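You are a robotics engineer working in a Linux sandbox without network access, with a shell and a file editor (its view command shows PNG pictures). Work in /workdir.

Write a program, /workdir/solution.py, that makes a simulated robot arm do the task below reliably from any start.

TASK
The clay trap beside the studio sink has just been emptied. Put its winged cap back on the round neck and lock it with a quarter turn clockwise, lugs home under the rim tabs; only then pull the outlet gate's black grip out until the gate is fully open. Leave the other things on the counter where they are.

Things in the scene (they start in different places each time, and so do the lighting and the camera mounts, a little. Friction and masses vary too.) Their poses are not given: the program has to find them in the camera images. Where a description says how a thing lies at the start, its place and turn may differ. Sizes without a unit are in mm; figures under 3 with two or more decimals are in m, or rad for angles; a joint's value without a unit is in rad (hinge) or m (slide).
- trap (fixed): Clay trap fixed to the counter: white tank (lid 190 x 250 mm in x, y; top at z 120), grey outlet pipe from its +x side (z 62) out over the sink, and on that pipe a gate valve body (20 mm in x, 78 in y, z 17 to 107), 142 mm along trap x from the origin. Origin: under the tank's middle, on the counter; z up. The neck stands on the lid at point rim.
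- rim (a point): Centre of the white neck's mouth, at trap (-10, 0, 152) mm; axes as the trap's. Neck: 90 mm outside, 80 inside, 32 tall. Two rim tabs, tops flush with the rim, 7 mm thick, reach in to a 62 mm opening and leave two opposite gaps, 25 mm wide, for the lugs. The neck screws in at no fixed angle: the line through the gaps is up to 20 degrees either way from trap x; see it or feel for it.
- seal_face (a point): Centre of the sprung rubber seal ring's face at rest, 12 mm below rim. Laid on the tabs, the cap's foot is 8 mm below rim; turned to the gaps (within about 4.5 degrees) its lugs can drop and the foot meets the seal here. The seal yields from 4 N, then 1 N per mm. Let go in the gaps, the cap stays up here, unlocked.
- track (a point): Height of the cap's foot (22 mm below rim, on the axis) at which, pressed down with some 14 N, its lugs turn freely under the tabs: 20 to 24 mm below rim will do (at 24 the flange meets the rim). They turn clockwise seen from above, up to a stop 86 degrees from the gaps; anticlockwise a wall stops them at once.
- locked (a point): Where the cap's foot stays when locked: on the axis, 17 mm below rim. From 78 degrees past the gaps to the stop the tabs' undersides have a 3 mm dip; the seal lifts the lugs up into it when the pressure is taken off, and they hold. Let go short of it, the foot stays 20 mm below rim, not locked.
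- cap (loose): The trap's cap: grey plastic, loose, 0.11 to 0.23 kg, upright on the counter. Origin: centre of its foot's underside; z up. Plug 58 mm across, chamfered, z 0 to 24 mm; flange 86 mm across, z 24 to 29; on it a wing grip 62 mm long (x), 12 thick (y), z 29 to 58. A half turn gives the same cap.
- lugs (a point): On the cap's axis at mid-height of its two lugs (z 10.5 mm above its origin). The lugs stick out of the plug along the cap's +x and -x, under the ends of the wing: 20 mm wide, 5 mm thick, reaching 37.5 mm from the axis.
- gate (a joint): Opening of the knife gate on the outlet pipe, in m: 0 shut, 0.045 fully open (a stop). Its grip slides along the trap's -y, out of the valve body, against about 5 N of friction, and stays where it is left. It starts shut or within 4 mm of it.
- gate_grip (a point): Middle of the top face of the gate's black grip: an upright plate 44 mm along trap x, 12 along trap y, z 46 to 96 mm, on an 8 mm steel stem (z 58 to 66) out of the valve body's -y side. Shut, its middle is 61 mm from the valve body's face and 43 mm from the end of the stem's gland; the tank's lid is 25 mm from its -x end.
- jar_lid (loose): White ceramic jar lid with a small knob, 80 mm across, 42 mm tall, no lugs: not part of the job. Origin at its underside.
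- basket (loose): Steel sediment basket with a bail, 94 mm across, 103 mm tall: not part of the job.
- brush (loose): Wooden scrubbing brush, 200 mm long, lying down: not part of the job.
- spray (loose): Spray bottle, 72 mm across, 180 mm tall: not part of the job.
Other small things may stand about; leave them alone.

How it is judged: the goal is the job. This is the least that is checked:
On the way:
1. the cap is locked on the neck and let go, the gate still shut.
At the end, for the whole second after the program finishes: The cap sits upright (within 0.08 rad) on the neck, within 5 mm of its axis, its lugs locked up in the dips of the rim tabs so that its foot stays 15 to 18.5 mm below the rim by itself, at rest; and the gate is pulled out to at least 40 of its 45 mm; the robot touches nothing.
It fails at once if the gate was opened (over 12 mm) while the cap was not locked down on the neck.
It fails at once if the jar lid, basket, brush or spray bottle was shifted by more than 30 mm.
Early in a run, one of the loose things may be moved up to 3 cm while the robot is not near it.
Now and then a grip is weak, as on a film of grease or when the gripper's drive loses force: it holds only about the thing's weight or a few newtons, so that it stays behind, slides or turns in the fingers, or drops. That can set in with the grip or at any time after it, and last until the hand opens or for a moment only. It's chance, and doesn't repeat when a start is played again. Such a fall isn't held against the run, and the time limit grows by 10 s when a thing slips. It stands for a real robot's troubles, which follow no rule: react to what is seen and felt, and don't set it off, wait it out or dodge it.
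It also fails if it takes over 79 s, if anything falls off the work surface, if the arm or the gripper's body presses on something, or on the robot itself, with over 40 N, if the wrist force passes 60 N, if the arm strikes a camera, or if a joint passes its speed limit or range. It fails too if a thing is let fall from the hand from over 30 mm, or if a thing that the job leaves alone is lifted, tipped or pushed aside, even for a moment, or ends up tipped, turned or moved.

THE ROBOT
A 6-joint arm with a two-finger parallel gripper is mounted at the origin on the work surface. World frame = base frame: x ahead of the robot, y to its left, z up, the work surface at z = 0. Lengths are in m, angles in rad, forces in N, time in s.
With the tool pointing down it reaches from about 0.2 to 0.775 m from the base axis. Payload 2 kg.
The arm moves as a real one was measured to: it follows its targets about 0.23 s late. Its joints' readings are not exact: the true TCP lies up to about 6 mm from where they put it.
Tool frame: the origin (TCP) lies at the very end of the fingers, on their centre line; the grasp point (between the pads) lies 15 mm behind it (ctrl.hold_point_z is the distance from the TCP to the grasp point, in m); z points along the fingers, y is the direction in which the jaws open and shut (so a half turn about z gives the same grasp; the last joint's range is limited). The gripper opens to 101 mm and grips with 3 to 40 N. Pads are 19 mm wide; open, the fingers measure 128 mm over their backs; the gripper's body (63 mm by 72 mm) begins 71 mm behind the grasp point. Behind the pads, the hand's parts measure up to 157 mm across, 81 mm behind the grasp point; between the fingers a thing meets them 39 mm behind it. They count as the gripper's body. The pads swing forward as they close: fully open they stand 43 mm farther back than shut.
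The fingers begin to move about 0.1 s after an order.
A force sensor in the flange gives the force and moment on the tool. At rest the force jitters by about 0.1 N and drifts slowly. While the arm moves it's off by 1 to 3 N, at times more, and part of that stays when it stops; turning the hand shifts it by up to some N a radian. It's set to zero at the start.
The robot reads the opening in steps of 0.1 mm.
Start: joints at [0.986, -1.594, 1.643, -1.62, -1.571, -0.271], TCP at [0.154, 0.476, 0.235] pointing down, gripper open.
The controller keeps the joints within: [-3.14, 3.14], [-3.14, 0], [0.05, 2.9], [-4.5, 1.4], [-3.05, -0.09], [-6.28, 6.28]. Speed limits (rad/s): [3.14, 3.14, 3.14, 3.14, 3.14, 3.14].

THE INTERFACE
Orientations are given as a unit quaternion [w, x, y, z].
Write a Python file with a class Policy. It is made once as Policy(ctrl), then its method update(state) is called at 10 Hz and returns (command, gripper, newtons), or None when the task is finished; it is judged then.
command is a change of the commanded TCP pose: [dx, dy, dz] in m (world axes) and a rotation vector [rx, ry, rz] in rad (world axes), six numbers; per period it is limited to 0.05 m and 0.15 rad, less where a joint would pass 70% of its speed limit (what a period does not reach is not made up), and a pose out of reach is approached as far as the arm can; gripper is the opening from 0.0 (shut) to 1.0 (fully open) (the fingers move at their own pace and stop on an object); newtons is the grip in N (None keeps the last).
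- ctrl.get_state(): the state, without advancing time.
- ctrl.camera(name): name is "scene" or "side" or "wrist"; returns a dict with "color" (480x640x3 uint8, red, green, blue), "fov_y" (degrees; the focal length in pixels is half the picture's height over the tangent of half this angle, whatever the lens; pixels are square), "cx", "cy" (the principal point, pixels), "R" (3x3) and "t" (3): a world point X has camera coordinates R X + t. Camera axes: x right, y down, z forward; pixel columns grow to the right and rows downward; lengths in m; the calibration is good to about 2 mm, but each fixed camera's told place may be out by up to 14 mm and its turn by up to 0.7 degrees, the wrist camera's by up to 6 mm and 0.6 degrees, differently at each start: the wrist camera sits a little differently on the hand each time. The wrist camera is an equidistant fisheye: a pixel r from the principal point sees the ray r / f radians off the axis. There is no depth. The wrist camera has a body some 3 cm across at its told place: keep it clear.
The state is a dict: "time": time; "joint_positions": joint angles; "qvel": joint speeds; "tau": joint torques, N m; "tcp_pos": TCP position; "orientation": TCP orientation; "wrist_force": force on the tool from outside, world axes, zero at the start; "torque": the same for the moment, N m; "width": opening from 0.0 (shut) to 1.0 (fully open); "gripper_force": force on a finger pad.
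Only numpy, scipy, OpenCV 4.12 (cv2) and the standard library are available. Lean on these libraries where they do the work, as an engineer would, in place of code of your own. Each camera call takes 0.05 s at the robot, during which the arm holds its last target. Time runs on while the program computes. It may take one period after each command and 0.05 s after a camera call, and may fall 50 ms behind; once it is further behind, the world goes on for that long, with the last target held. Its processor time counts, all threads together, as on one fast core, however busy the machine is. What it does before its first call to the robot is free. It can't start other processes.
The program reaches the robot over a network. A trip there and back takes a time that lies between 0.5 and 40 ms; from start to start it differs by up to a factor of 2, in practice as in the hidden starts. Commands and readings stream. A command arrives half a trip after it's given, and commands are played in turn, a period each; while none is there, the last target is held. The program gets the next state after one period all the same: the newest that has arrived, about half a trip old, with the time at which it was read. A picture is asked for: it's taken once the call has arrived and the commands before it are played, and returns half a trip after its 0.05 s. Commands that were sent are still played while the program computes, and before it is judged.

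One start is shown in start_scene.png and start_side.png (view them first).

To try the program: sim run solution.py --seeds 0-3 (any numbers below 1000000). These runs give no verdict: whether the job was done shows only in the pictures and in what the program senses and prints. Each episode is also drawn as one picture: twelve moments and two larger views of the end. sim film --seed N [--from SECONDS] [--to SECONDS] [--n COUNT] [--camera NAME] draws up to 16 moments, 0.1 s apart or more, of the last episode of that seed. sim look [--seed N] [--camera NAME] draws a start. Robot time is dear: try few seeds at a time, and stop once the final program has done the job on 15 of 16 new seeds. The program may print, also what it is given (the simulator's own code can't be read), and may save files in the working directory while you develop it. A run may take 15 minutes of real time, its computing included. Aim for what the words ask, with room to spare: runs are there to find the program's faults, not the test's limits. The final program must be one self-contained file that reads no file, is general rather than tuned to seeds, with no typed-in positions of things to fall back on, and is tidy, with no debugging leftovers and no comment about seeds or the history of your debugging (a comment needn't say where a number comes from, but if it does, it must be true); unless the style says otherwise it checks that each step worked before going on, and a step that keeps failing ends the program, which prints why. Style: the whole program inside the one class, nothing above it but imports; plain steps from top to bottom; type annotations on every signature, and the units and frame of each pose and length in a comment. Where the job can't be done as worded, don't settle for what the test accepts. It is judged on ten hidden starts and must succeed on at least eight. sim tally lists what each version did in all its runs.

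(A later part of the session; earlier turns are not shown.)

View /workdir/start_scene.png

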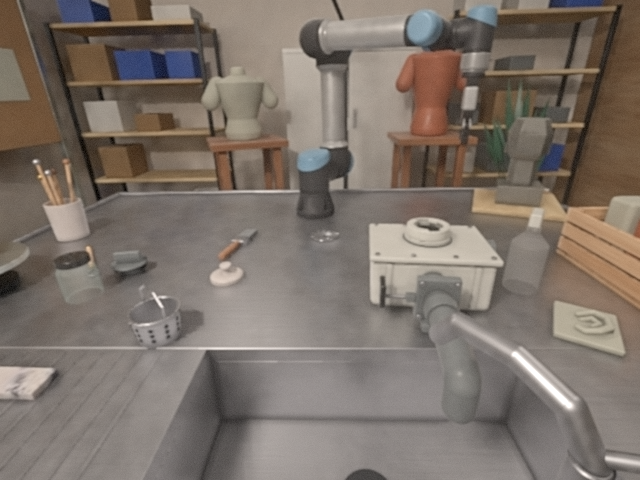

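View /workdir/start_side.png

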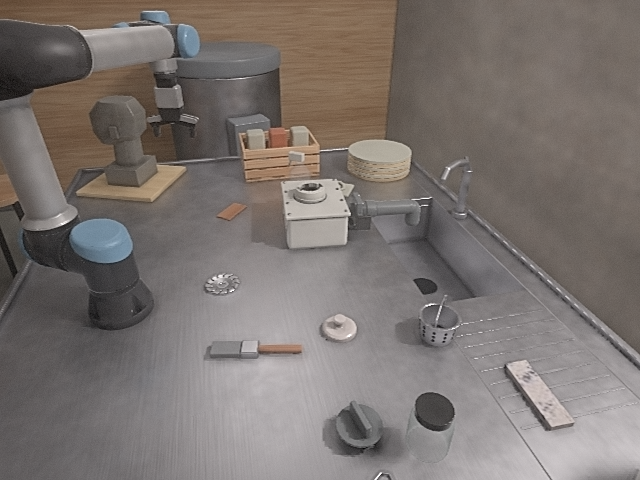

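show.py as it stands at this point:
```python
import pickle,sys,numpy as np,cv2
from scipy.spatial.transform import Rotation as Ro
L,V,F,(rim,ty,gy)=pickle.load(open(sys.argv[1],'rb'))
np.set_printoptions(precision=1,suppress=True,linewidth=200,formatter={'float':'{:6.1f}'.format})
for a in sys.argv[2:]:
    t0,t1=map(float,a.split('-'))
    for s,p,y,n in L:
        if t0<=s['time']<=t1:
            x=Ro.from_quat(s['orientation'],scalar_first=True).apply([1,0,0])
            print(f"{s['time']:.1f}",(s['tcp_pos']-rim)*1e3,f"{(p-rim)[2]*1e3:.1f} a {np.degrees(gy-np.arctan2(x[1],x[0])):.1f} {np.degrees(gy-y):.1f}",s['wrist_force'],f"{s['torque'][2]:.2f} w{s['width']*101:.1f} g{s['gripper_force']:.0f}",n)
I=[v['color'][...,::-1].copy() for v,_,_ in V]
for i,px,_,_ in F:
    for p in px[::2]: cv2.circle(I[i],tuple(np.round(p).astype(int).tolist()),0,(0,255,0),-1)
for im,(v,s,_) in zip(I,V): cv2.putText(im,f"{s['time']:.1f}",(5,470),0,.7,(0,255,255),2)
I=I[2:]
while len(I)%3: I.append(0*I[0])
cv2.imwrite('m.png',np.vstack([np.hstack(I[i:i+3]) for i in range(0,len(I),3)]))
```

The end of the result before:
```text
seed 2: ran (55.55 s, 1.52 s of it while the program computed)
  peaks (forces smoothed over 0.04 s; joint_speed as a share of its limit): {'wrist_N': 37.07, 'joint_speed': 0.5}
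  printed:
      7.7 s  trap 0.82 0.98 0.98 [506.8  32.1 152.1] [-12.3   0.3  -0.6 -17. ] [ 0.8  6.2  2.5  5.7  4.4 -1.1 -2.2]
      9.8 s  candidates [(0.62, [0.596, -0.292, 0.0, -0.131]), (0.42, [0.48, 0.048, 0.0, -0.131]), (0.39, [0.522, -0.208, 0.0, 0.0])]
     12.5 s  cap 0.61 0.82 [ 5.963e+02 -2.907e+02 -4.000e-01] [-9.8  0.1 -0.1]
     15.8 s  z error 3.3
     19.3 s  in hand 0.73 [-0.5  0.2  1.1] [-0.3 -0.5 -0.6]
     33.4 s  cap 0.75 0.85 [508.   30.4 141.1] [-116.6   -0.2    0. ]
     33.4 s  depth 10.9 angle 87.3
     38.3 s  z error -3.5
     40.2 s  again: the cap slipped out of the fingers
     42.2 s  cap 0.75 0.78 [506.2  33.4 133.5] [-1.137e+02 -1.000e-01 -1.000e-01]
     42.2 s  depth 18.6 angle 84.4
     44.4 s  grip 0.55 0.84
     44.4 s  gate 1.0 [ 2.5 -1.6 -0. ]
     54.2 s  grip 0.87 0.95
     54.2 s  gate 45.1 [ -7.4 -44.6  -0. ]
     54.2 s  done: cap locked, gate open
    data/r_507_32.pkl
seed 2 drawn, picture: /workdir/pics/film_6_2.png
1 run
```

```bash
cd /workdir; python3 show.py data/r_507_32.pkl 13.5-17.5 19-31 37-40.5 46-53 | cut -c1-150
```

View /workdir/m.png

View /workdir/pics/film_6_2.png

```text
13.5 [  87.8 -322.7  -80.3] -107.4 a -19.7 -19.6 [  -2.5   -0.7    0.4] -0.03 w34.0 g0 grasp_cap/move
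13.6 [  88.8 -322.7  -87.0] -114.6 a -19.6 -19.6 [  -1.7   -1.3    0.7] -0.03 w34.0 g0 grasp_cap/move
13.7 [  89.3 -322.8  -94.9] -117.5 a -19.6 -19.6 [  -2.4   -1.2    0.1] -0.03 w34.0 g0 grasp_cap/move
13.8 [  89.4 -322.8 -103.2] -117.5 a -19.6 -19.6 [  -2.2   -1.6    0.1] -0.02 w34.0 g0 grasp_cap/move/wait
13.9 [  89.4 -322.8 -110.0] -117.5 a -19.6 -19.6 [  -1.9   -1.1   -0.3] -0.03 w34.0 g0 grasp_cap/move/wait
14.0 [  89.4 -322.7 -114.1] -117.5 a -19.6 -19.6 [  -2.4   -1.4   -0.4] -0.03 w34.0 g0 grasp_cap/move/wait
14.1 [  89.4 -322.8 -116.0] -117.5 a -19.6 -19.6 [  -2.0   -1.0    0.2] -0.04 w34.0 g0 grasp_cap/move/wait
14.2 [  89.5 -322.7 -116.9] -117.5 a -19.6 -19.6 [  -2.0   -1.0    0.2] -0.02 w34.0 g0 grasp_cap/move/wait
14.3 [  89.5 -322.8 -117.3] -118.1 a -19.6 -19.6 [  -2.1   -0.7    0.3] -0.03 w34.0 g0 grasp_cap/feel
14.4 [  89.4 -322.8 -117.4] -118.7 a -19.6 -19.6 [  -2.2   -1.0    0.0] -0.02 w34.0 g0 grasp_cap/feel
14.5 [  89.5 -322.8 -117.6] -119.3 a -19.6 -19.6 [  -2.2   -0.9   -0.0] -0.03 w34.0 g0 grasp_cap/feel
14.6 [  89.5 -322.8 -117.9] -119.9 a -19.6 -19.6 [  -2.0   -0.9    0.5] -0.03 w34.0 g0 grasp_cap/feel
14.7 [  89.5 -322.8 -118.5] -120.5 a -19.6 -19.6 [  -2.1   -0.9    0.3] -0.02 w34.0 g0 grasp_cap/feel
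14.8 [  89.5 -322.8 -119.0] -121.0 a -19.6 -19.6 [  -2.4   -1.1    0.1] -0.04 w34.0 g0 grasp_cap/feel
14.9 [  89.5 -322.8 -119.6] -121.6 a -19.6 -19.6 [  -2.2   -0.9   -0.2] -0.04 w34.0 g0 grasp_cap/feel
15.0 [  89.5 -322.7 -120.2] -122.2 a -19.6 -19.6 [  -2.4   -1.1    0.3] -0.04 w34.0 g0 grasp_cap/feel
15.1 [  89.5 -322.8 -120.7] -122.8 a -19.6 -19.6 [  -2.7   -0.9    0.4] -0.04 w34.0 g0 grasp_cap/feel
15.2 [  89.5 -322.8 -121.4] -123.4 a -19.6 -19.6 [  -2.5   -1.0    0.4] -0.04 w34.0 g0 grasp_cap/feel
15.3 [  89.5 -322.8 -121.9] -124.0 a -19.6 -19.6 [  -2.6   -0.7    0.4] -0.03 w34.0 g0 grasp_cap/feel
15.4 [  89.5 -322.7 -122.6] -124.6 a -19.6 -19.6 [  -2.2   -1.0    0.6] -0.04 w34.0 g0 grasp_cap/feel
15.5 [  89.5 -322.8 -123.1] -125.2 a -19.6 -19.6 [  -2.6   -0.9    0.6] -0.02 w34.0 g0 grasp_cap/feel
15.6 [  89.5 -322.8 -123.7] -125.8 a -19.6 -19.6 [  -2.6   -0.6    0.6] -0.03 w34.0 g0 grasp_cap/feel
15.7 [  89.5 -322.8 -124.2] -124.2 a -19.6 -19.6 [  -3.7   -0.2    5.3] -0.06 w34.1 g2 grasp_cap/feel
15.8 [  89.6 -322.8 -124.3] -121.7 a -19.6 -19.6 [  -5.9    1.3   10.6] -0.07 w34.1 g5 grasp_cap/move
15.9 [  89.6 -322.9 -124.2] -119.2 a -19.6 -19.6 [  -4.8    0.8    7.0] -0.05 w34.1 g3 grasp_cap/move
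16.0 [  89.5 -322.8 -123.8] -119.2 a -19.6 -19.6 [  -2.6   -1.1    0.6] -0.05 w34.0 g0 grasp_cap/shut/wait
16.1 [  89.5 -322.8 -122.2] -119.2 a -19.6 -19.6 [  -2.6   -1.0   -0.1] -0.03 w34.0 g0 grasp_cap/shut/wait
16.2 [  89.5 -322.8 -120.6] -119.2 a -19.6 -19.6 [  -1.7   -1.6    0.1] -0.03 w25.8 g0 grasp_cap/shut/wait
16.3 [  89.5 -322.7 -119.8] -119.2 a -19.6 -19.6 [  -2.1   -1.1   -0.1] -0.03 w13.1 g0 grasp_cap/shut/wait
16.4 [  89.5 -322.8 -119.5] -119.2 a -19.6 -19.6 [  -1.9   -1.3   -1.9] -0.02 w10.9 g35 grasp_cap/shut/wait
16.5 [  89.4 -322.7 -119.5] -113.4 a -19.6 -19.6 [  -2.0   -1.1   -1.9] -0.03 w10.9 g35 carry_cap/move
16.6 [  89.4 -322.7 -119.4] -97.8 a -19.6 -19.6 [  -2.2   -1.0   -2.0] -0.03 w10.9 g35 carry_cap/move
16.7 [  89.3 -322.7 -118.0] -75.3 a -19.6 -19.6 [  -2.3   -1.7   -2.6] -0.04 w10.9 g35 carry_cap/move
16.8 [  89.3 -322.6 -112.0] -48.5 a -19.6 -19.6 [  -2.3   -1.3   -2.6] -0.03 w10.9 g35 carry_cap/move
16.9 [  89.4 -322.7  -99.5] -20.4 a -19.6 -19.6 [  -2.7   -1.8   -2.3] -0.03 w10.9 g35 carry_cap/move
17.0 [  89.7 -322.9  -80.8] 6.4 a -19.6 -19.6 [  -1.4   -1.9   -3.2] -0.03 w10.9 g35 carry_cap/move
17.1 [  90.0 -323.2  -57.4] 28.9 a -19.6 -19.6 [  -2.9   -1.2   -3.2] -0.05 w10.9 g35 carry_cap/move
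17.2 [  90.3 -323.4  -31.7] 44.5 a -19.6 -19.6 [  -1.8   -0.2   -2.4] -0.02 w10.9 g35 carry_cap/move
17.3 [  90.4 -323.5   -6.3] 50.3 a -19.6 -19.6 [  -2.4   -0.4   -1.2] -0.04 w10.9 g35 carry_cap/move
17.4 [  90.4 -323.5   16.0] 50.3 a -19.6 -19.2 [  -2.5   -1.2   -2.0] -0.04 w10.9 g35 carry_cap/move
19.0 [   1.1   -3.3   50.3] 50.3 a -0.2 0.0 [  -3.3   -0.7   -2.0] -0.03 w10.9 g35 carry_cap/move/wait
19.1 [   0.4   -1.4   50.2] 50.3 a -0.1 0.0 [  -2.9   -0.9   -1.9] -0.02 w10.9 g35 carry_cap/move/wait
19.2 [   0.1   -0.6   50.2] 50.3 a -0.0 0.0 [  -2.7   -1.0   -1.8] -0.03 w10.9 g35 carry_cap/move/wait
19.3 [   0.0   -0.2   50.2] 46.9 a -0.0 0.0 [  -2.7   -0.9   -1.8] -0.02 w10.9 g35 insert_cap/move
19.5 [  -0.0   -0.0   50.2] 40.7 a -0.0 0.0 [  -2.6   -0.9   -1.7] -0.03 w10.9 g35 insert_cap/move
19.6 [   0.0    0.0   49.3] 37.3 a -0.0 0.0 [  -3.4   -1.1   -1.4] -0.02 w10.9 g35 insert_cap/move
19.7 [   0.1   -0.1   46.5] 37.3 a 0.0 0.0 [  -2.8   -1.6   -1.3] -0.02 w10.9 g35 insert_cap/move/wait
19.8 [   0.2   -0.2   42.7] 37.3 a 0.0 0.0 [  -2.7   -1.0   -1.6] -0.02 w10.9 g35 insert_cap/move/wait
19.9 [   0.3   -0.2   39.8] 37.3 a 0.0 0.0 [  -3.1   -0.6   -2.0] -0.03 w10.9 g35 insert_cap/move/wait
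20.0 [   0.3   -0.2   38.3] 37.3 a 0.0 0.0 [  -2.9   -0.8   -1.8] -0.05 w10.9 g35 insert_cap/move/wait
20.1 [   0.3   -0.2   37.7] 37.3 a 0.0 0.0 [  -2.9   -0.8   -1.7] -0.02 w10.9 g35 insert_cap/move/wait
20.2 [   0.4   -0.2   37.4] 36.5 a -0.0 0.0 [  -3.3   -0.8   -1.7] -0.03 w10.9 g35 insert_cap/feel
20.3 [   0.4   -0.2   37.3] 35.8 a 0.0 0.0 [  -3.1   -0.7   -1.7] -0.02 w10.9 g35 insert_cap/feel
20.4 [   0.4   -0.2   37.0] 35.0 a 0.0 0.0 [  -3.2   -1.0   -1.8] -0.04 w10.9 g35 insert_cap/feel
20.5 [   0.4   -0.2   36.5] 34.2 a -0.0 0.0 [  -3.2   -1.1   -1.8] -0.03 w10.9 g35 insert_cap/feel
20.6 [   0.4   -0.2   35.9] 33.5 a -0.0 0.0 [  -2.9   -0.8   -1.9] -0.02 w10.9 g35 insert_cap/feel
20.7 [   0.4   -0.2   35.2] 32.7 a 0.0 0.0 [  -2.8   -0.8   -1.8] -0.04 w10.9 g35 insert_cap/feel
20.8 [   0.4   -0.3   34.5] 31.9 a 0.0 0.0 [  -3.1   -0.7   -1.5] -0.03 w10.9 g35 insert_cap/feel
20.9 [   0.4   -0.2   33.7] 31.2 a -0.0 0.0 [  -2.9   -0.8   -1.4] -0.03 w10.9 g35 insert_cap/feel
21.0 [   0.4   -0.2   32.9] 30.4 a -0.0 0.0 [  -2.7   -0.4   -1.3] -0.03 w10.9 g35 insert_cap/feel
21.1 [   0.4   -0.2   32.2] 29.6 a -0.0 0.0 [  -3.0   -0.5   -1.3] -0.02 w10.9 g35 insert_cap/feel
21.2 [   0.4   -0.2   31.4] 28.8 a 0.0 0.0 [  -3.2   -0.2   -1.4] -0.04 w10.9 g35 insert_cap/feel
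21.3 [   0.4   -0.2   30.6] 28.1 a -0.0 0.0 [  -3.0   -0.5   -1.4] -0.02 w10.9 g35 insert_cap/feel
21.4 [   0.4   -0.2   29.8] 27.3 a -0.0 0.0 [  -2.6   -0.5   -1.7] -0.04 w10.9 g35 insert_cap/feel
21.5 [   0.4   -0.2   29.0] 26.5 a 0.0 0.0 [  -2.9   -0.9   -1.5] -0.04 w10.9 g35 insert_cap/feel
21.6 [   0.4   -0.3   28.3] 25.8 a 0.0 0.0 [  -2.9   -0.7   -1.4] -0.03 w10.9 g35 insert_cap/feel
21.7 [   0.4   -0.2   27.5] 25.0 a 0.0 0.0 [  -3.0   -1.2   -0.8] -0.03 w10.9 g35 insert_cap/feel
21.8 [   0.4   -0.3   26.7] 24.2 a 0.0 0.0 [  -2.6   -0.9   -1.3] -0.03 w10.9 g35 insert_cap/feel
21.9 [   0.4   -0.2   26.0] 23.5 a -0.0 0.0 [  -2.5   -1.4   -1.3] -0.03 w10.9 g35 insert_cap/feel
22.0 [   0.4   -0.2   25.2] 22.7 a -0.0 0.0 [  -2.5   -1.8   -1.4] -0.02 w10.9 g35 insert_cap/feel
22.1 [   0.4   -0.2   24.5] 21.9 a 0.0 0.0 [  -2.5   -1.2   -1.2] -0.03 w10.9 g35 insert_cap/feel
22.2 [   0.4   -0.2   23.6] 21.2 a -0.0 0.0 [  -2.4   -0.7   -1.2] -0.02 w10.9 g35 insert_cap/feel
22.3 [   0.4   -0.2   22.9] 20.4 a 0.0 0.0 [  -2.8   -0.8   -1.4] -0.03 w10.9 g35 insert_cap/feel
22.4 [   0.4   -0.2   22.2] 19.6 a 0.0 0.0 [  -2.7   -1.2   -1.3] -0.02 w10.9 g35 insert_cap/feel
22.5 [   0.4   -0.3   21.4] 18.8 a 0.0 0.0 [  -2.8   -1.3   -1.6] -0.04 w10.9 g35 insert_cap/feel
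22.6 [   0.4   -0.2   20.6] 18.1 a 0.0 0.0 [  -2.9   -1.6   -1.5] -0.02 w10.9 g35 insert_cap/feel
22.7 [   0.4   -0.3   20.0] 17.3 a 0.0 0.0 [  -4.1   -1.5    2.4] -0.01 w10.9 g35 insert_cap/feel
22.8 [   0.4   -0.3   19.3] 16.8 a -0.0 0.0 [  -4.4   -1.5    3.6] -0.02 w10.9 g36 press_cap/feel
22.9 [   0.5   -0.3   18.6] 16.3 a -0.0 0.0 [  -4.7   -1.4    4.2] -0.01 w10.9 g36 press_cap/feel
23.0 [   0.4   -0.3   17.9] 15.8 a 0.0 0.0 [  -4.9   -1.3    5.0] -0.01 w10.9 g36 press_cap/feel
23.1 [   0.5   -0.3   17.4] 15.3 a 0.0 0.0 [  -5.4   -1.7    5.4] -0.02 w10.9 g36 press_cap/feel
23.2 [   0.5   -0.3   16.9] 14.8 a -0.0 0.0 [  -5.3   -1.3    6.0] -0.02 w10.9 g36 press_cap/feel
23.3 [   0.5   -0.3   16.4] 14.3 a 0.0 0.0 [  -5.7   -1.4    6.5] -0.02 w10.9 g36 press_cap/feel
23.4 [   0.5   -0.3   15.9] 13.8 a 0.0 0.0 [  -6.0   -1.3    6.8] -0.02 w10.9 g36 press_cap/feel
23.5 [   0.5   -0.4   15.4] 13.3 a 0.0 0.0 [  -6.3   -1.6    7.5] -0.04 w10.9 g36 press_cap/feel
23.6 [   0.5   -0.3   14.9] 12.8 a 0.0 0.0 [  -6.1   -1.5    7.9] -0.02 w10.9 g36 press_cap/feel
23.7 [   0.5   -0.3   14.5] 12.3 a 0.0 0.0 [  -6.7   -1.6    8.4] -0.02 w10.9 g36 press_cap/feel
23.8 [   0.5   -0.4   14.0] 11.8 a 0.0 0.0 [  -6.7   -1.7    8.9] -0.02 w10.9 g36 press_cap/feel
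23.9 [   0.5   -0.3   13.5] 11.3 a 0.0 0.0 [  -6.9   -1.7    9.6] -0.02 w10.9 g36 press_cap/feel
24.0 [   0.5   -0.4   13.1] 10.8 a -0.0 0.0 [  -6.7   -1.4    9.7] -0.01 w10.9 g37 press_cap/feel
24.1 [   0.5   -0.4   12.6] 10.3 a 0.0 0.0 [  -6.8   -1.3   10.2] -0.03 w10.9 g37 press_cap/feel
24.2 [   0.6   -0.4   12.2] 9.8 a -0.0 0.0 [  -6.9   -1.2   10.8] -0.01 w10.9 g37 press_cap/feel
24.3 [   0.6   -0.4   11.6] 9.3 a 0.0 0.0 [  -7.2   -1.6   10.9] -0.01 w10.9 g37 press_cap/feel
24.4 [   0.6   -0.4   11.2] 8.8 a 0.0 0.0 [  -7.4   -1.7   11.5] -0.01 w10.9 g37 press_cap/feel
24.5 [   0.6   -0.4   10.7] 8.3 a 0.0 0.0 [  -7.6   -1.4   11.8] -0.02 w10.9 g37 press_cap/feel
24.6 [   0.6   -0.4   10.2] 7.8 a 0.0 0.0 [  -7.5   -1.5   12.4] -0.01 w10.9 g37 press_cap/feel
24.7 [   0.6   -0.4    9.8] 7.3 a 0.0 0.0 [  -7.8   -1.7   12.8] -0.02 w10.9 g37 press_cap/feel
24.8 [   0.6   -0.4    9.3] 6.8 a 0.0 0.0 [  -8.2   -1.5   13.2] -0.02 w10.9 g37 press_cap/feel
24.9 [   0.6   -0.4    8.8] 6.3 a 0.0 0.0 [  -8.0   -1.7   13.6] -0.01 w10.9 g37 press_cap/feel
25.0 [   0.6   -0.4    8.4] 5.8 a 0.0 0.0 [  -8.5   -1.4   14.8] -0.02 w10.9 g37 press_cap/feel
25.1 [   0.6   -0.4    8.2] 8.2 a -0.0 0.0 [ -12.6   -1.6   22.8] 0.00 w10.9 g39 press_cap/feel
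25.2 [   0.6   -0.4    8.0] 10.0 a -0.0 0.0 [ -14.6   -1.6   27.5] 0.02 w10.9 g39 press_cap/move
25.3 [   0.6   -0.4    8.1] 10.0 a -0.0 0.0 [ -10.4   -1.7   18.0] -0.01 w10.9 g38 press_cap/move/wait
25.4 [   0.7   -0.4    8.8] 10.0 a 0.0 0.0 [  -7.7   -1.5   13.0] -0.02 w10.9 g37 press_cap/move/wait
25.5 [   0.7   -0.4    9.8] 10.0 a 0.0 0.0 [  -7.8   -1.6   12.3] -0.02 w10.9 g37 press_cap/move/wait
25.6 [   0.6   -0.4   10.3] 10.0 a 0.0 0.0 [  -7.5   -1.7   11.7] -0.01 w10.9 g37 press_cap/move/wait
25.7 [   0.6   -0.4   10.5] 10.0 a -0.0 3.4 [  -7.1   -1.7   11.6] -0.01 w10.9 g37 turn_cap
25.8 [   0.7   -0.4   10.7] 10.0 a 0.0 6.9 [  -6.8   -1.6   11.2] 0.01 w10.9 g37 turn_cap
25.9 [   0.7   -0.4   10.7] 10.0 a 0.9 10.3 [  -5.2   -1.7   11.0] 0.10 w10.9 g37 turn_cap
26.0 [   0.9   -0.4   10.8] 10.0 a 3.0 13.8 [  -4.4   -0.9   11.5] 0.07 w10.9 g37 turn_cap
26.1 [   1.0   -0.4   10.9] 10.0 a 5.9 17.2 [  -4.0   -1.7   11.1] 0.08 w10.9 g37 turn_cap
26.2 [   1.0   -0.4   10.9] 10.0 a 9.0 20.6 [  -4.0   -0.5   10.8] 0.07 w10.9 g37 turn_cap
26.3 [   1.0   -0.5   10.9] 10.0 a 12.3 24.1 [  -4.4   -0.8   10.4] 0.06 w10.9 g37 turn_cap
26.4 [   0.9   -0.4   10.9] 10.0 a 15.7 27.5 [  -3.8   -0.1   11.0] 0.06 w10.9 g37 turn_cap
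26.5 [   0.9   -0.5   10.9] 10.0 a 19.2 30.9 [  -4.1   -0.5   10.6] 0.07 w10.9 g37 turn_cap
26.6 [   0.9   -0.4   10.9] 10.0 a 22.6 34.4 [  -4.3   -0.6   10.9] 0.08 w10.9 g37 turn_cap
26.7 [   0.9   -0.5   10.9] 10.0 a 26.0 37.8 [  -4.5   -0.2   10.9] 0.08 w10.9 g37 turn_cap
26.8 [   0.9   -0.5   10.9] 10.0 a 29.5 41.3 [  -4.9    0.2   11.8] 0.08 w10.9 g37 turn_cap
26.9 [   0.8   -0.4   10.9] 10.0 a 32.9 44.7 [  -5.1    0.7   10.9] 0.06 w10.9 g37 turn_cap
27.0 [   0.8   -0.4   10.9] 10.0 a 36.3 48.1 [  -5.0    0.7   10.2] 0.08 w10.9 g37 turn_cap
27.1 [   0.7   -0.4   10.9] 10.0 a 39.8 51.6 [  -5.3    1.0   10.5] 0.06 w10.9 g37 turn_cap
27.2 [   0.7   -0.4   10.9] 10.0 a 43.2 55.0 [  -4.5    1.5   10.3] 0.06 w10.9 g37 turn_cap
27.3 [   0.7   -0.5   10.9] 10.0 a 46.6 58.4 [  -4.9    1.7   10.9] 0.08 w10.9 g37 turn_cap
27.4 [   0.6   -0.5   10.9] 10.0 a 50.1 61.9 [  -5.7    1.4   11.1] 0.09 w10.9 g37 turn_cap
27.5 [   0.6   -0.4   10.8] 10.0 a 53.5 65.3 [  -5.1    2.2   10.9] 0.08 w10.9 g37 turn_cap
27.6 [   0.6   -0.4   10.9] 10.0 a 56.9 68.8 [  -5.6    1.8   10.7] 0.10 w10.9 g37 turn_cap
27.7 [   0.5   -0.4   10.9] 10.0 a 60.4 72.2 [  -5.3    2.8   11.5] 0.08 w10.9 g37 turn_cap
27.8 [   0.4   -0.4   10.8] 10.0 a 63.8 75.6 [  -5.7    2.0   10.9] 0.09 w10.9 g37 turn_cap
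27.9 [   0.4   -0.4   10.8] 10.0 a 67.3 79.1 [  -5.8    2.6   10.7] 0.10 w10.9 g37 turn_cap
28.0 [   0.4   -0.3   10.8] 10.0 a 70.7 79.9 [  -5.2    2.9   10.9] 0.10 w10.9 g37 turn_cap
28.1 [   0.3   -0.4   10.8] 10.0 a 74.1 80.8 [  -6.1    2.4   11.3] 0.11 w10.9 g37 turn_cap
28.2 [   0.3   -0.3   10.8] 10.0 a 76.9 81.6 [  -6.1    2.1   11.4] 0.11 w10.9 g37 turn_cap
28.3 [   0.3   -0.4   10.8] 10.0 a 78.7 82.5 [  -6.0    2.6   11.2] 0.10 w10.9 g37 turn_cap
28.4 [   0.3   -0.4   10.9] 10.0 a 80.0 83.4 [  -5.7    2.9   11.3] 0.11 w10.9 g37 turn_cap
28.5 [   0.3   -0.3   10.8] 10.0 a 81.1 84.2 [  -5.1    2.9   11.0] 0.10 w10.9 g37 turn_cap
28.6 [   0.3   -0.3   10.8] 10.0 a 82.1 85.1 [  -5.3    3.1   11.0] 0.11 w10.9 g37 turn_cap
28.7 [   0.2   -0.3   10.8] 10.0 a 83.0 85.9 [  -5.0    2.7   11.1] 0.14 w10.9 g37 turn_cap
28.8 [   0.2   -0.3   10.8] 10.0 a 83.8 86.8 [  -5.6    3.7   11.7] 0.15 w10.9 g37 turn_cap
28.9 [   0.1   -0.2   10.8] 10.0 a 84.7 87.7 [  -6.9    4.6   11.8] 0.18 w10.9 g37 turn_cap
29.0 [   0.0   -0.1   10.8] 10.0 a 85.5 88.5 [  -8.2    5.5   12.0] 0.26 w10.9 g37 turn_cap
29.1 [  -0.1    0.1   10.7] 10.0 a 86.4 89.4 [  -9.1    6.2   13.0] 0.32 w10.9 g37 turn_cap
29.2 [  -0.2    0.3   10.7] 10.0 a 87.2 90.2 [ -10.3    6.3   14.0] 0.44 w10.9 g38 turn_cap
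29.3 [  -0.3    0.3   10.7] 10.0 a 88.1 91.1 [ -10.9    6.8   13.8] 0.56 w10.9 g39 turn_cap
29.4 [  -0.3    0.2   10.7] 10.0 a 88.9 87.8 [ -11.2    6.5   14.7] 0.68 w10.9 g42 turn_cap/move
29.5 [  -0.3    0.3   10.7] 10.0 a 89.8 87.8 [ -11.5    6.7   15.1] 0.87 w10.9 g46 turn_cap/move/wait
29.6 [  -0.3    0.2   10.7] 10.0 a 89.6 87.8 [ -11.0    6.6   14.6] 0.79 w10.9 g45 turn_cap/move/wait
29.7 [  -0.3    0.3   10.7] 10.0 a 88.7 87.8 [ -11.1    6.9   14.4] 0.59 w10.9 g41 turn_cap/move/wait
29.8 [  -0.3    0.3   10.8] 10.0 a 88.2 87.8 [ -11.0    6.7   14.4] 0.48 w10.9 g39 turn_cap/move/wait
29.9 [  -0.3    0.2   10.7] 10.0 a 88.0 87.8 [ -11.1    6.5   13.8] 0.41 w10.9 g39 turn_cap/move/wait
30.0 [  -0.3    0.2   10.8] 10.0 a 87.8 87.8 [ -11.4    6.4   14.3] 0.37 w10.9 g38 turn_cap/move/wait
30.1 [  -0.3    0.2   10.8] 12.0 a 87.8 87.8 [ -11.0    6.5   14.1] 0.37 w10.9 g38 turn_cap/move
30.2 [  -0.3    0.2   10.7] 14.0 a 87.8 87.8 [ -10.6    6.5   13.2] 0.37 w10.9 g38 turn_cap/move
30.3 [  -0.4    0.3   11.0] 14.0 a 87.8 87.8 [  -7.8    6.4    6.3] 0.37 w10.9 g37 turn_cap/move/wait
30.4 [  -0.4    0.2   12.0] 14.0 a 87.8 87.8 [  -7.4    6.4    5.5] 0.38 w10.9 g37 turn_cap/move/wait
30.5 [  -0.4    0.2   13.1] 14.0 a 87.8 87.8 [  -7.3    6.3    4.6] 0.38 w10.9 g37 turn_cap/move/wait
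30.6 [  -0.4    0.2   13.6] 14.0 a 87.8 87.8 [  -7.2    6.3    3.6] 0.38 w10.9 g37 turn_cap/move/wait
30.7 [  -0.4    0.2   13.9] 14.0 a 87.8 87.8 [  -6.8    6.0    3.2] 0.38 w10.9 g37 let_go_and_look/wait
30.8 [  -0.4    0.2   14.0] 14.0 a 87.8 87.8 [  -6.2    6.1    3.2] 0.39 w10.9 g37 let_go_and_look/wait
30.9 [  -0.3   -0.3   14.0] 14.0 a 87.8 87.8 [  -3.3    1.4   -0.2] 0.01 w19.2 g0 let_go_and_look/wait
37.1 [   1.2   -1.7   16.7] 14.7 a 87.3 87.3 [  -3.1    1.9    0.2] 0.02 w34.0 g0 grasp_cap/feel
37.2 [   1.2   -1.7   16.1] 14.1 a 87.3 87.3 [  -3.2    1.9    0.2] 0.01 w34.0 g0 grasp_cap/feel
37.3 [   1.2   -1.7   15.5] 13.5 a 87.3 87.3 [  -3.0    2.4    0.2] -0.00 w34.0 g0 grasp_cap/feel
37.4 [   1.2   -1.7   14.9] 12.9 a 87.3 87.3 [  -3.4    2.5    0.4] -0.01 w34.0 g0 grasp_cap/feel
37.5 [   1.2   -1.7   14.3] 12.3 a 87.3 87.3 [  -3.2    2.1    0.4] 0.01 w34.0 g0 grasp_cap/feel
37.6 [   1.2   -1.8   13.8] 11.7 a 87.3 87.3 [  -2.8    2.0    0.8] -0.01 w34.0 g0 grasp_cap/feel
37.7 [   1.2   -1.7   13.2] 11.1 a 87.3 87.3 [  -3.3    1.8    0.6] 0.01 w34.0 g0 grasp_cap/feel
37.8 [   1.2   -1.7   12.6] 10.5 a 87.3 87.3 [  -2.8    1.7    0.5] 0.01 w34.0 g0 grasp_cap/feel
37.9 [   1.2   -1.7   12.0] 10.0 a 87.3 87.3 [  -3.3    1.7    0.8] 0.01 w34.0 g0 grasp_cap/feel
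38.0 [   1.2   -1.7   11.4] 9.4 a 87.3 87.3 [  -3.3    1.8    0.8] 0.00 w34.0 g0 grasp_cap/feel
38.1 [   1.3   -1.7   10.9] 8.8 a 87.3 87.3 [  -3.7    2.0    3.7] -0.00 w34.0 g2 grasp_cap/feel
38.2 [   1.4   -1.8   10.6] 10.6 a 87.3 87.3 [  -4.4    2.1    6.5] 0.02 w34.1 g3 grasp_cap/feel
38.3 [   1.5   -1.8   10.2] 13.1 a 87.3 87.3 [  -5.4    2.2    8.2] 0.03 w34.1 g4 grasp_cap/move
38.4 [   1.4   -1.7   10.2] 15.6 a 87.3 87.3 [  -4.6    2.3    6.7] 0.03 w34.1 g3 grasp_cap/move
38.5 [   1.3   -1.7   11.1] 15.6 a 87.3 87.3 [  -3.4    1.7    0.0] 0.01 w34.0 g0 grasp_cap/shut/wait
38.6 [   1.2   -1.7   12.5] 15.6 a 87.3 87.3 [  -3.2    1.8   -0.1] 0.00 w34.0 g0 grasp_cap/shut/wait
38.7 [   1.2   -1.7   14.1] 15.6 a 87.3 87.3 [  -3.5    1.9   -0.2] -0.00 w25.8 g0 grasp_cap/shut/wait
38.8 [   0.8   -1.5   14.9] 15.6 a 87.3 87.3 [ -13.5    5.5    5.0] 0.08 w13.4 g5 grasp_cap/shut/wait
38.9 [   0.4   -1.1   15.2] 15.6 a 87.2 87.3 [ -11.2    6.0    3.5] 0.33 w11.1 g34 grasp_cap/shut/wait
39.0 [   0.4   -1.2   15.2] 20.3 a 87.2 87.3 [ -10.8    5.7    2.4] 0.34 w11.1 g34 carry_cap/move
39.1 [   0.4   -1.2   15.3] 30.6 a 87.2 87.3 [ -10.9    5.5    1.7] 0.32 w11.1 g34 carry_cap/move
39.2 [  -0.0   -1.1   15.8] 40.9 a 87.2 87.3 [  -6.3    5.3  -19.8] 0.36 w10.9 g36 carry_cap/move
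39.3 [  -0.7   -1.0   18.4] 45.6 a 87.2 87.3 [  -2.9    2.9  -36.8] 0.43 w10.6 g37 carry_cap/move
39.4 [  -0.7   -1.2   25.4] 45.6 a 87.2 86.4 [  -3.4    1.6  -36.2] 0.41 w10.1 g37 carry_cap/move
39.5 [  -0.6   -1.3   32.9] 45.5 a 87.2 83.9 [  -4.5    2.2  -34.4] 0.37 w9.5 g37 carry_cap/move
39.6 [  -0.6   -1.2   38.3] 45.4 a 87.0 80.1 [  -5.6    2.3  -31.7] 0.24 w8.9 g37 carry_cap/move
39.7 [  -0.7   -1.2   40.6] 45.3 a 86.1 75.1 [  -2.1    1.6  -38.1] 0.07 w8.4 g37 carry_cap/move
39.8 [  -0.7   -1.1   41.6] 45.1 a 84.0 69.1 [  -3.1    2.6  -33.4] -0.19 w8.2 g38 carry_cap/move
39.9 [  -0.6   -1.2   42.4] 45.0 a 80.7 62.3 [  -4.7    2.3  -29.1] -0.39 w8.0 g37 carry_cap/move
40.0 [  -0.6   -1.3   42.5] 44.8 a 76.3 55.1 [  -2.6    0.3  -32.1] -0.45 w7.8 g38 carry_cap/move
40.1 [  -0.6   -1.3   42.6] 44.6 a 70.9 47.5 [  -5.2   -0.6  -28.9] -0.65 w7.8 g42 carry_cap/move
40.2 [   0.8   -1.4   44.4] 44.6 a 64.6 47.5 [  -3.4    0.6   -0.1] -0.00 w0.2 g0 let_go_and_look/wait
40.3 [   0.8   -1.2   44.8] 44.6 a 57.8 47.5 [  -4.2    1.3   -0.6] -0.00 w-0.0 g0 let_go_and_look/wait
40.4 [   0.7   -1.0   44.8] 44.6 a 52.5 47.5 [  -3.2    1.0   -0.2] -0.03 w8.3 g0 let_go_and_look/wait
40.5 [   0.7   -1.0   44.7] 44.6 a 49.8 47.5 [  -4.1    0.5   -0.1] -0.00 w21.0 g0 let_go_and_look/wait
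46.1 [ 129.7 -131.8  -50.3] -51.5 a -17.0 -17.0 [  -2.3   -1.4   -0.1] -0.01 w34.0 g0 open_gate/move/wait
46.2 [ 129.7 -131.8  -51.0] -51.5 a -17.0 -17.0 [  -2.3   -1.7    0.3] -0.03 w34.0 g0 open_gate/move/wait
46.3 [ 129.7 -131.8  -51.3] -54.0 a -17.0 -17.0 [  -2.2   -1.6    0.2] -0.01 w34.0 g0 open_gate/feel
46.4 [ 129.7 -131.7  -51.4] -56.5 a -17.0 -17.0 [  -2.1   -1.3   -0.0] -0.02 w34.0 g0 open_gate/feel
46.5 [ 129.7 -131.8  -52.1] -59.0 a -17.0 -17.0 [  -2.1   -1.6    0.4] -0.04 w34.0 g0 open_gate/feel
46.6 [ 129.7 -131.8  -53.6] -61.5 a -17.0 -17.0 [  -2.5   -1.3   -0.6] -0.01 w34.0 g0 open_gate/feel
46.7 [ 129.7 -131.7  -55.7] -64.0 a -17.0 -17.0 [  -2.5   -0.8   -0.3] -0.03 w34.0 g0 open_gate/feel
46.8 [ 129.7 -131.7  -58.0] -66.5 a -17.0 -17.0 [  -2.9   -0.8    0.2] -0.05 w34.0 g0 open_gate/feel
46.9 [ 129.7 -131.7  -60.5] -69.0 a -17.0 -17.0 [  -2.4   -1.3    0.3] -0.03 w34.0 g0 open_gate/feel
47.0 [ 129.7 -131.8  -62.9] -71.5 a -17.0 -17.0 [  -2.5   -1.6    0.3] -0.03 w34.0 g0 open_gate/feel
47.1 [ 129.7 -131.7  -65.4] -74.0 a -17.0 -17.0 [  -2.0   -0.9    0.4] -0.03 w34.0 g0 open_gate/feel
47.2 [ 129.7 -131.8  -67.9] -76.5 a -17.0 -17.0 [  -3.1   -1.2   -0.4] -0.03 w34.0 g0 open_gate/feel
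47.3 [ 129.7 -131.8  -70.4] -79.0 a -17.0 -17.0 [  -2.7   -1.2    0.1] -0.03 w34.0 g0 open_gate/feel
47.4 [ 129.7 -131.8  -72.9] -81.5 a -17.0 -17.0 [  -2.5   -1.8   -0.3] -0.03 w34.0 g0 open_gate/feel
47.5 [ 129.7 -131.7  -75.4] -81.5 a -17.0 -17.0 [  -2.5   -1.3    0.6] -0.04 w34.0 g0 open_gate/shut/wait
47.6 [ 129.7 -131.8  -77.9] -81.5 a -17.0 -17.0 [  -2.5   -1.3    0.3] -0.04 w34.0 g0 open_gate/shut/wait
47.7 [ 129.7 -131.7  -79.8] -81.5 a -17.0 -17.0 [  -2.5   -1.0   -0.4] -0.03 w25.8 g0 open_gate/shut/wait
47.8 [ 129.7 -131.7  -80.7] -81.5 a -17.0 -17.0 [  -3.2   -1.5    1.2] -0.02 w13.1 g1 open_gate/shut/wait
47.9 [ 129.8 -131.6  -80.8] -81.5 a -17.0 -17.0 [  -5.4    1.5    7.1] 0.05 w11.5 g19 open_gate/shut/wait
48.0 [ 129.8 -131.5  -80.8] -81.5 a -17.0 -17.0 [  -5.8    1.5    8.2] 0.06 w11.5 g19 open_gate/feel
48.1 [ 129.8 -131.6  -80.8] -81.5 a -17.1 -17.0 [  -6.2    1.7    9.0] 0.04 w11.5 g19 open_gate/feel
48.2 [ 129.8 -131.8  -80.8] -81.5 a -17.1 -17.0 [  -5.2    4.8    9.4] 0.04 w11.5 g19 open_gate/feel
48.3 [ 129.5 -133.1  -80.8] -81.5 a -17.1 -17.0 [  -5.0    5.0    8.8] 0.04 w11.5 g19 open_gate/feel
48.4 [ 129.1 -135.1  -80.8] -81.5 a -17.1 -17.0 [  -4.7    4.9    9.1] 0.04 w11.5 g19 open_gate/feel
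48.5 [ 128.6 -137.4  -80.8] -81.5 a -17.1 -17.0 [  -4.4    5.0    9.3] 0.03 w11.5 g19 open_gate/feel
48.6 [ 128.1 -139.7  -80.8] -81.5 a -17.1 -17.0 [  -4.3    4.8    9.0] 0.04 w11.5 g19 open_gate/feel
48.7 [ 127.6 -142.1  -80.8] -81.5 a -17.1 -17.0 [  -4.5    5.1    7.9] 0.02 w11.5 g19 open_gate/feel
48.8 [ 127.1 -144.5  -80.8] -81.5 a -17.1 -17.0 [  -3.6    5.3    8.0] 0.02 w11.5 g19 open_gate/feel
48.9 [ 126.6 -146.9  -80.8] -81.5 a -17.1 -17.0 [  -4.0    4.8    8.1] 0.02 w11.5 g19 open_gate/feel
49.0 [ 126.1 -149.3  -80.8] -81.5 a -17.1 -17.0 [  -3.5    5.4    8.1] 0.03 w11.5 g19 open_gate/feel
49.1 [ 125.6 -151.7  -80.8] -81.5 a -17.1 -17.0 [  -3.2    4.6    7.7] 0.03 w11.5 g19 open_gate/feel
49.2 [ 125.1 -154.1  -80.8] -81.5 a -17.1 -17.0 [  -2.7    5.0    7.3] 0.03 w11.5 g19 open_gate/feel
49.3 [ 124.6 -156.6  -80.8] -81.5 a -17.1 -17.0 [  -2.7    4.6    7.8] 0.05 w11.5 g19 open_gate/feel
49.4 [ 124.1 -159.0  -80.8] -81.5 a -17.1 -17.0 [  -2.5    4.6    7.0] 0.02 w11.5 g19 open_gate/feel
49.5 [ 123.6 -161.3  -80.8] -81.5 a -17.1 -17.0 [  -1.8    4.3    6.6] 0.04 w11.5 g19 open_gate/feel
49.6 [ 123.1 -163.8  -80.8] -81.5 a -17.1 -17.0 [  -1.4    4.4    7.6] 0.04 w11.5 g19 open_gate/feel
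49.7 [ 122.7 -165.7  -80.8] -81.5 a -17.1 -17.0 [  -1.7    4.7    7.1] 0.03 w11.5 g19 open_gate/feel
49.8 [ 122.4 -167.0  -80.8] -81.5 a -17.1 -17.0 [  -1.4    4.6    7.1] 0.04 w11.5 g19 open_gate/feel
49.9 [ 122.3 -167.9  -80.8] -81.5 a -17.1 -17.0 [  -1.4    4.7    6.8] 0.03 w11.5 g19 open_gate/feel
50.0 [ 122.1 -168.6  -80.8] -81.5 a -17.1 -17.0 [  -1.2    4.2    6.9] 0.03 w11.5 g19 open_gate/feel
50.1 [ 122.0 -169.3  -80.8] -81.5 a -17.1 -17.0 [  -1.3    4.1    6.5] 0.03 w11.5 g19 open_gate/feel
50.2 [ 121.9 -169.8  -80.8] -81.5 a -17.1 -17.0 [  -1.0    4.1    6.7] 0.04 w11.5 g19 open_gate/feel
50.3 [ 121.7 -170.4  -80.8] -81.5 a -17.1 -17.0 [  -1.0    4.2    6.8] 0.03 w11.5 g19 open_gate/feel
50.4 [ 121.6 -171.0  -80.8] -81.5 a -17.1 -17.0 [  -1.2    4.5    7.0] 0.03 w11.5 g19 open_gate/feel
50.5 [ 121.5 -171.6  -80.8] -81.5 a -17.1 -17.0 [  -0.7    4.4    6.7] 0.03 w11.5 g19 open_gate/feel
50.6 [ 121.4 -172.2  -80.8] -81.5 a -17.1 -17.0 [  -1.0    4.1    6.8] 0.03 w11.5 g19 open_gate/feel
50.7 [ 121.2 -172.7  -80.8] -81.5 a -17.1 -17.0 [  -0.6    4.1    6.5] 0.04 w11.5 g19 open_gate/feel
50.8 [ 121.1 -173.3  -80.8] -81.5 a -17.1 -17.0 [  -0.5    4.3    6.3] 0.03 w11.5 g19 open_gate/feel
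50.9 [ 121.0 -173.9  -80.8] -81.5 a -17.1 -17.0 [  -0.3    4.1    6.4] 0.04 w11.5 g19 open_gate/feel
51.0 [ 120.9 -174.4  -80.8] -81.5 a -17.1 -17.0 [  -0.6    4.2    6.4] 0.03 w11.5 g19 open_gate/feel
51.1 [ 120.8 -174.9  -80.8] -81.5 a -17.1 -17.0 [  -0.3    6.8    6.8] 0.01 w11.5 g19 open_gate/feel
51.2 [ 120.8 -174.9  -80.8] -81.5 a -17.1 -17.0 [   0.4    9.8    7.3] 0.01 w11.5 g19 open_gate/feel
51.3 [ 120.7 -175.0  -80.8] -81.5 a -17.1 -17.0 [   1.0   12.9    7.6] -0.03 w11.5 g19 open_gate/feel
51.4 [ 120.7 -175.2  -80.8] -81.5 a -17.1 -17.0 [   1.6   15.6    8.0] -0.06 w11.5 g19 open_gate/feel
51.5 [ 120.7 -175.3  -80.8] -81.5 a -17.1 -17.0 [   2.0   17.9    8.7] -0.08 w11.5 g19 open_gate/move
51.6 [ 120.7 -175.0  -80.8] -81.5 a -17.1 -17.0 [   1.5   13.5    7.8] -0.04 w11.5 g19 open_gate/wait
51.7 [ 120.8 -174.8  -80.8] -81.5 a -17.1 -17.0 [  -0.1    6.7    7.1] -0.00 w11.5 g19 open_gate/wait
51.8 [ 120.3 -175.1  -81.3] -81.5 a -17.1 -17.0 [  -2.8   -0.8   -0.0] -0.03 w19.7 g0 open_gate/wait
51.9 [ 120.3 -174.9  -81.4] -81.5 a -17.0 -17.0 [  -2.7   -0.6   -0.1] -0.03 w32.4 g0 open_gate/wait
52.0 [ 120.3 -174.7  -81.5] -81.5 a -17.0 -17.0 [  -2.5   -0.8    0.2] -0.04 w34.0 g0 open_gate/wait
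52.1 [ 120.3 -174.6  -81.5] -81.5 a -17.0 -17.0 [  -2.4   -0.8   -0.2] -0.04 w34.0 g0 open_gate/wait
52.2 [ 120.3 -174.6  -81.5] -75.3 a -17.0 -17.0 [  -2.5   -0.5    0.0] -0.03 w34.0 g0 open_gate/rise/move
52.3 [ 120.3 -174.6  -81.4] -58.9 a -17.0 -17.0 [  -2.5   -0.4   -0.2] -0.02 w34.0 g0 open_gate/rise/move
52.4 [ 120.2 -174.5  -79.9] -35.8 a -17.0 -17.0 [  -2.4   -1.3   -0.8] -0.03 w34.0 g0 open_gate/rise/move
52.5 [ 120.2 -174.5  -73.7] -9.3 a -17.0 -17.0 [  -2.7   -1.3   -1.7] -0.04 w34.0 g0 open_gate/rise/move
52.6 [ 120.4 -174.6  -60.6] 17.2 a -17.0 -17.0 [  -2.8   -0.5   -0.9] -0.03 w34.0 g0 open_gate/rise/move
52.7 [ 120.7 -174.8  -41.6] 40.4 a -17.0 -17.0 [  -3.1   -1.0   -1.6] -0.04 w34.0 g0 open_gate/rise/move
52.8 [ 121.1 -174.9  -18.5] 56.7 a -17.0 -17.0 [  -3.3   -1.4   -0.9] -0.02 w34.0 g0 open_gate/rise/move
52.9 [ 121.4 -175.1    5.8] 62.9 a -17.0 -17.0 [  -2.7   -2.0   -0.3] -0.04 w34.0 g0 open_gate/rise/move
53.0 [ 121.4 -175.1   28.1] 62.9 a -17.0 -17.0 [  -2.0   -0.7   -0.2] -0.04 w34.0 g0 open_gate/see_grip/move
```

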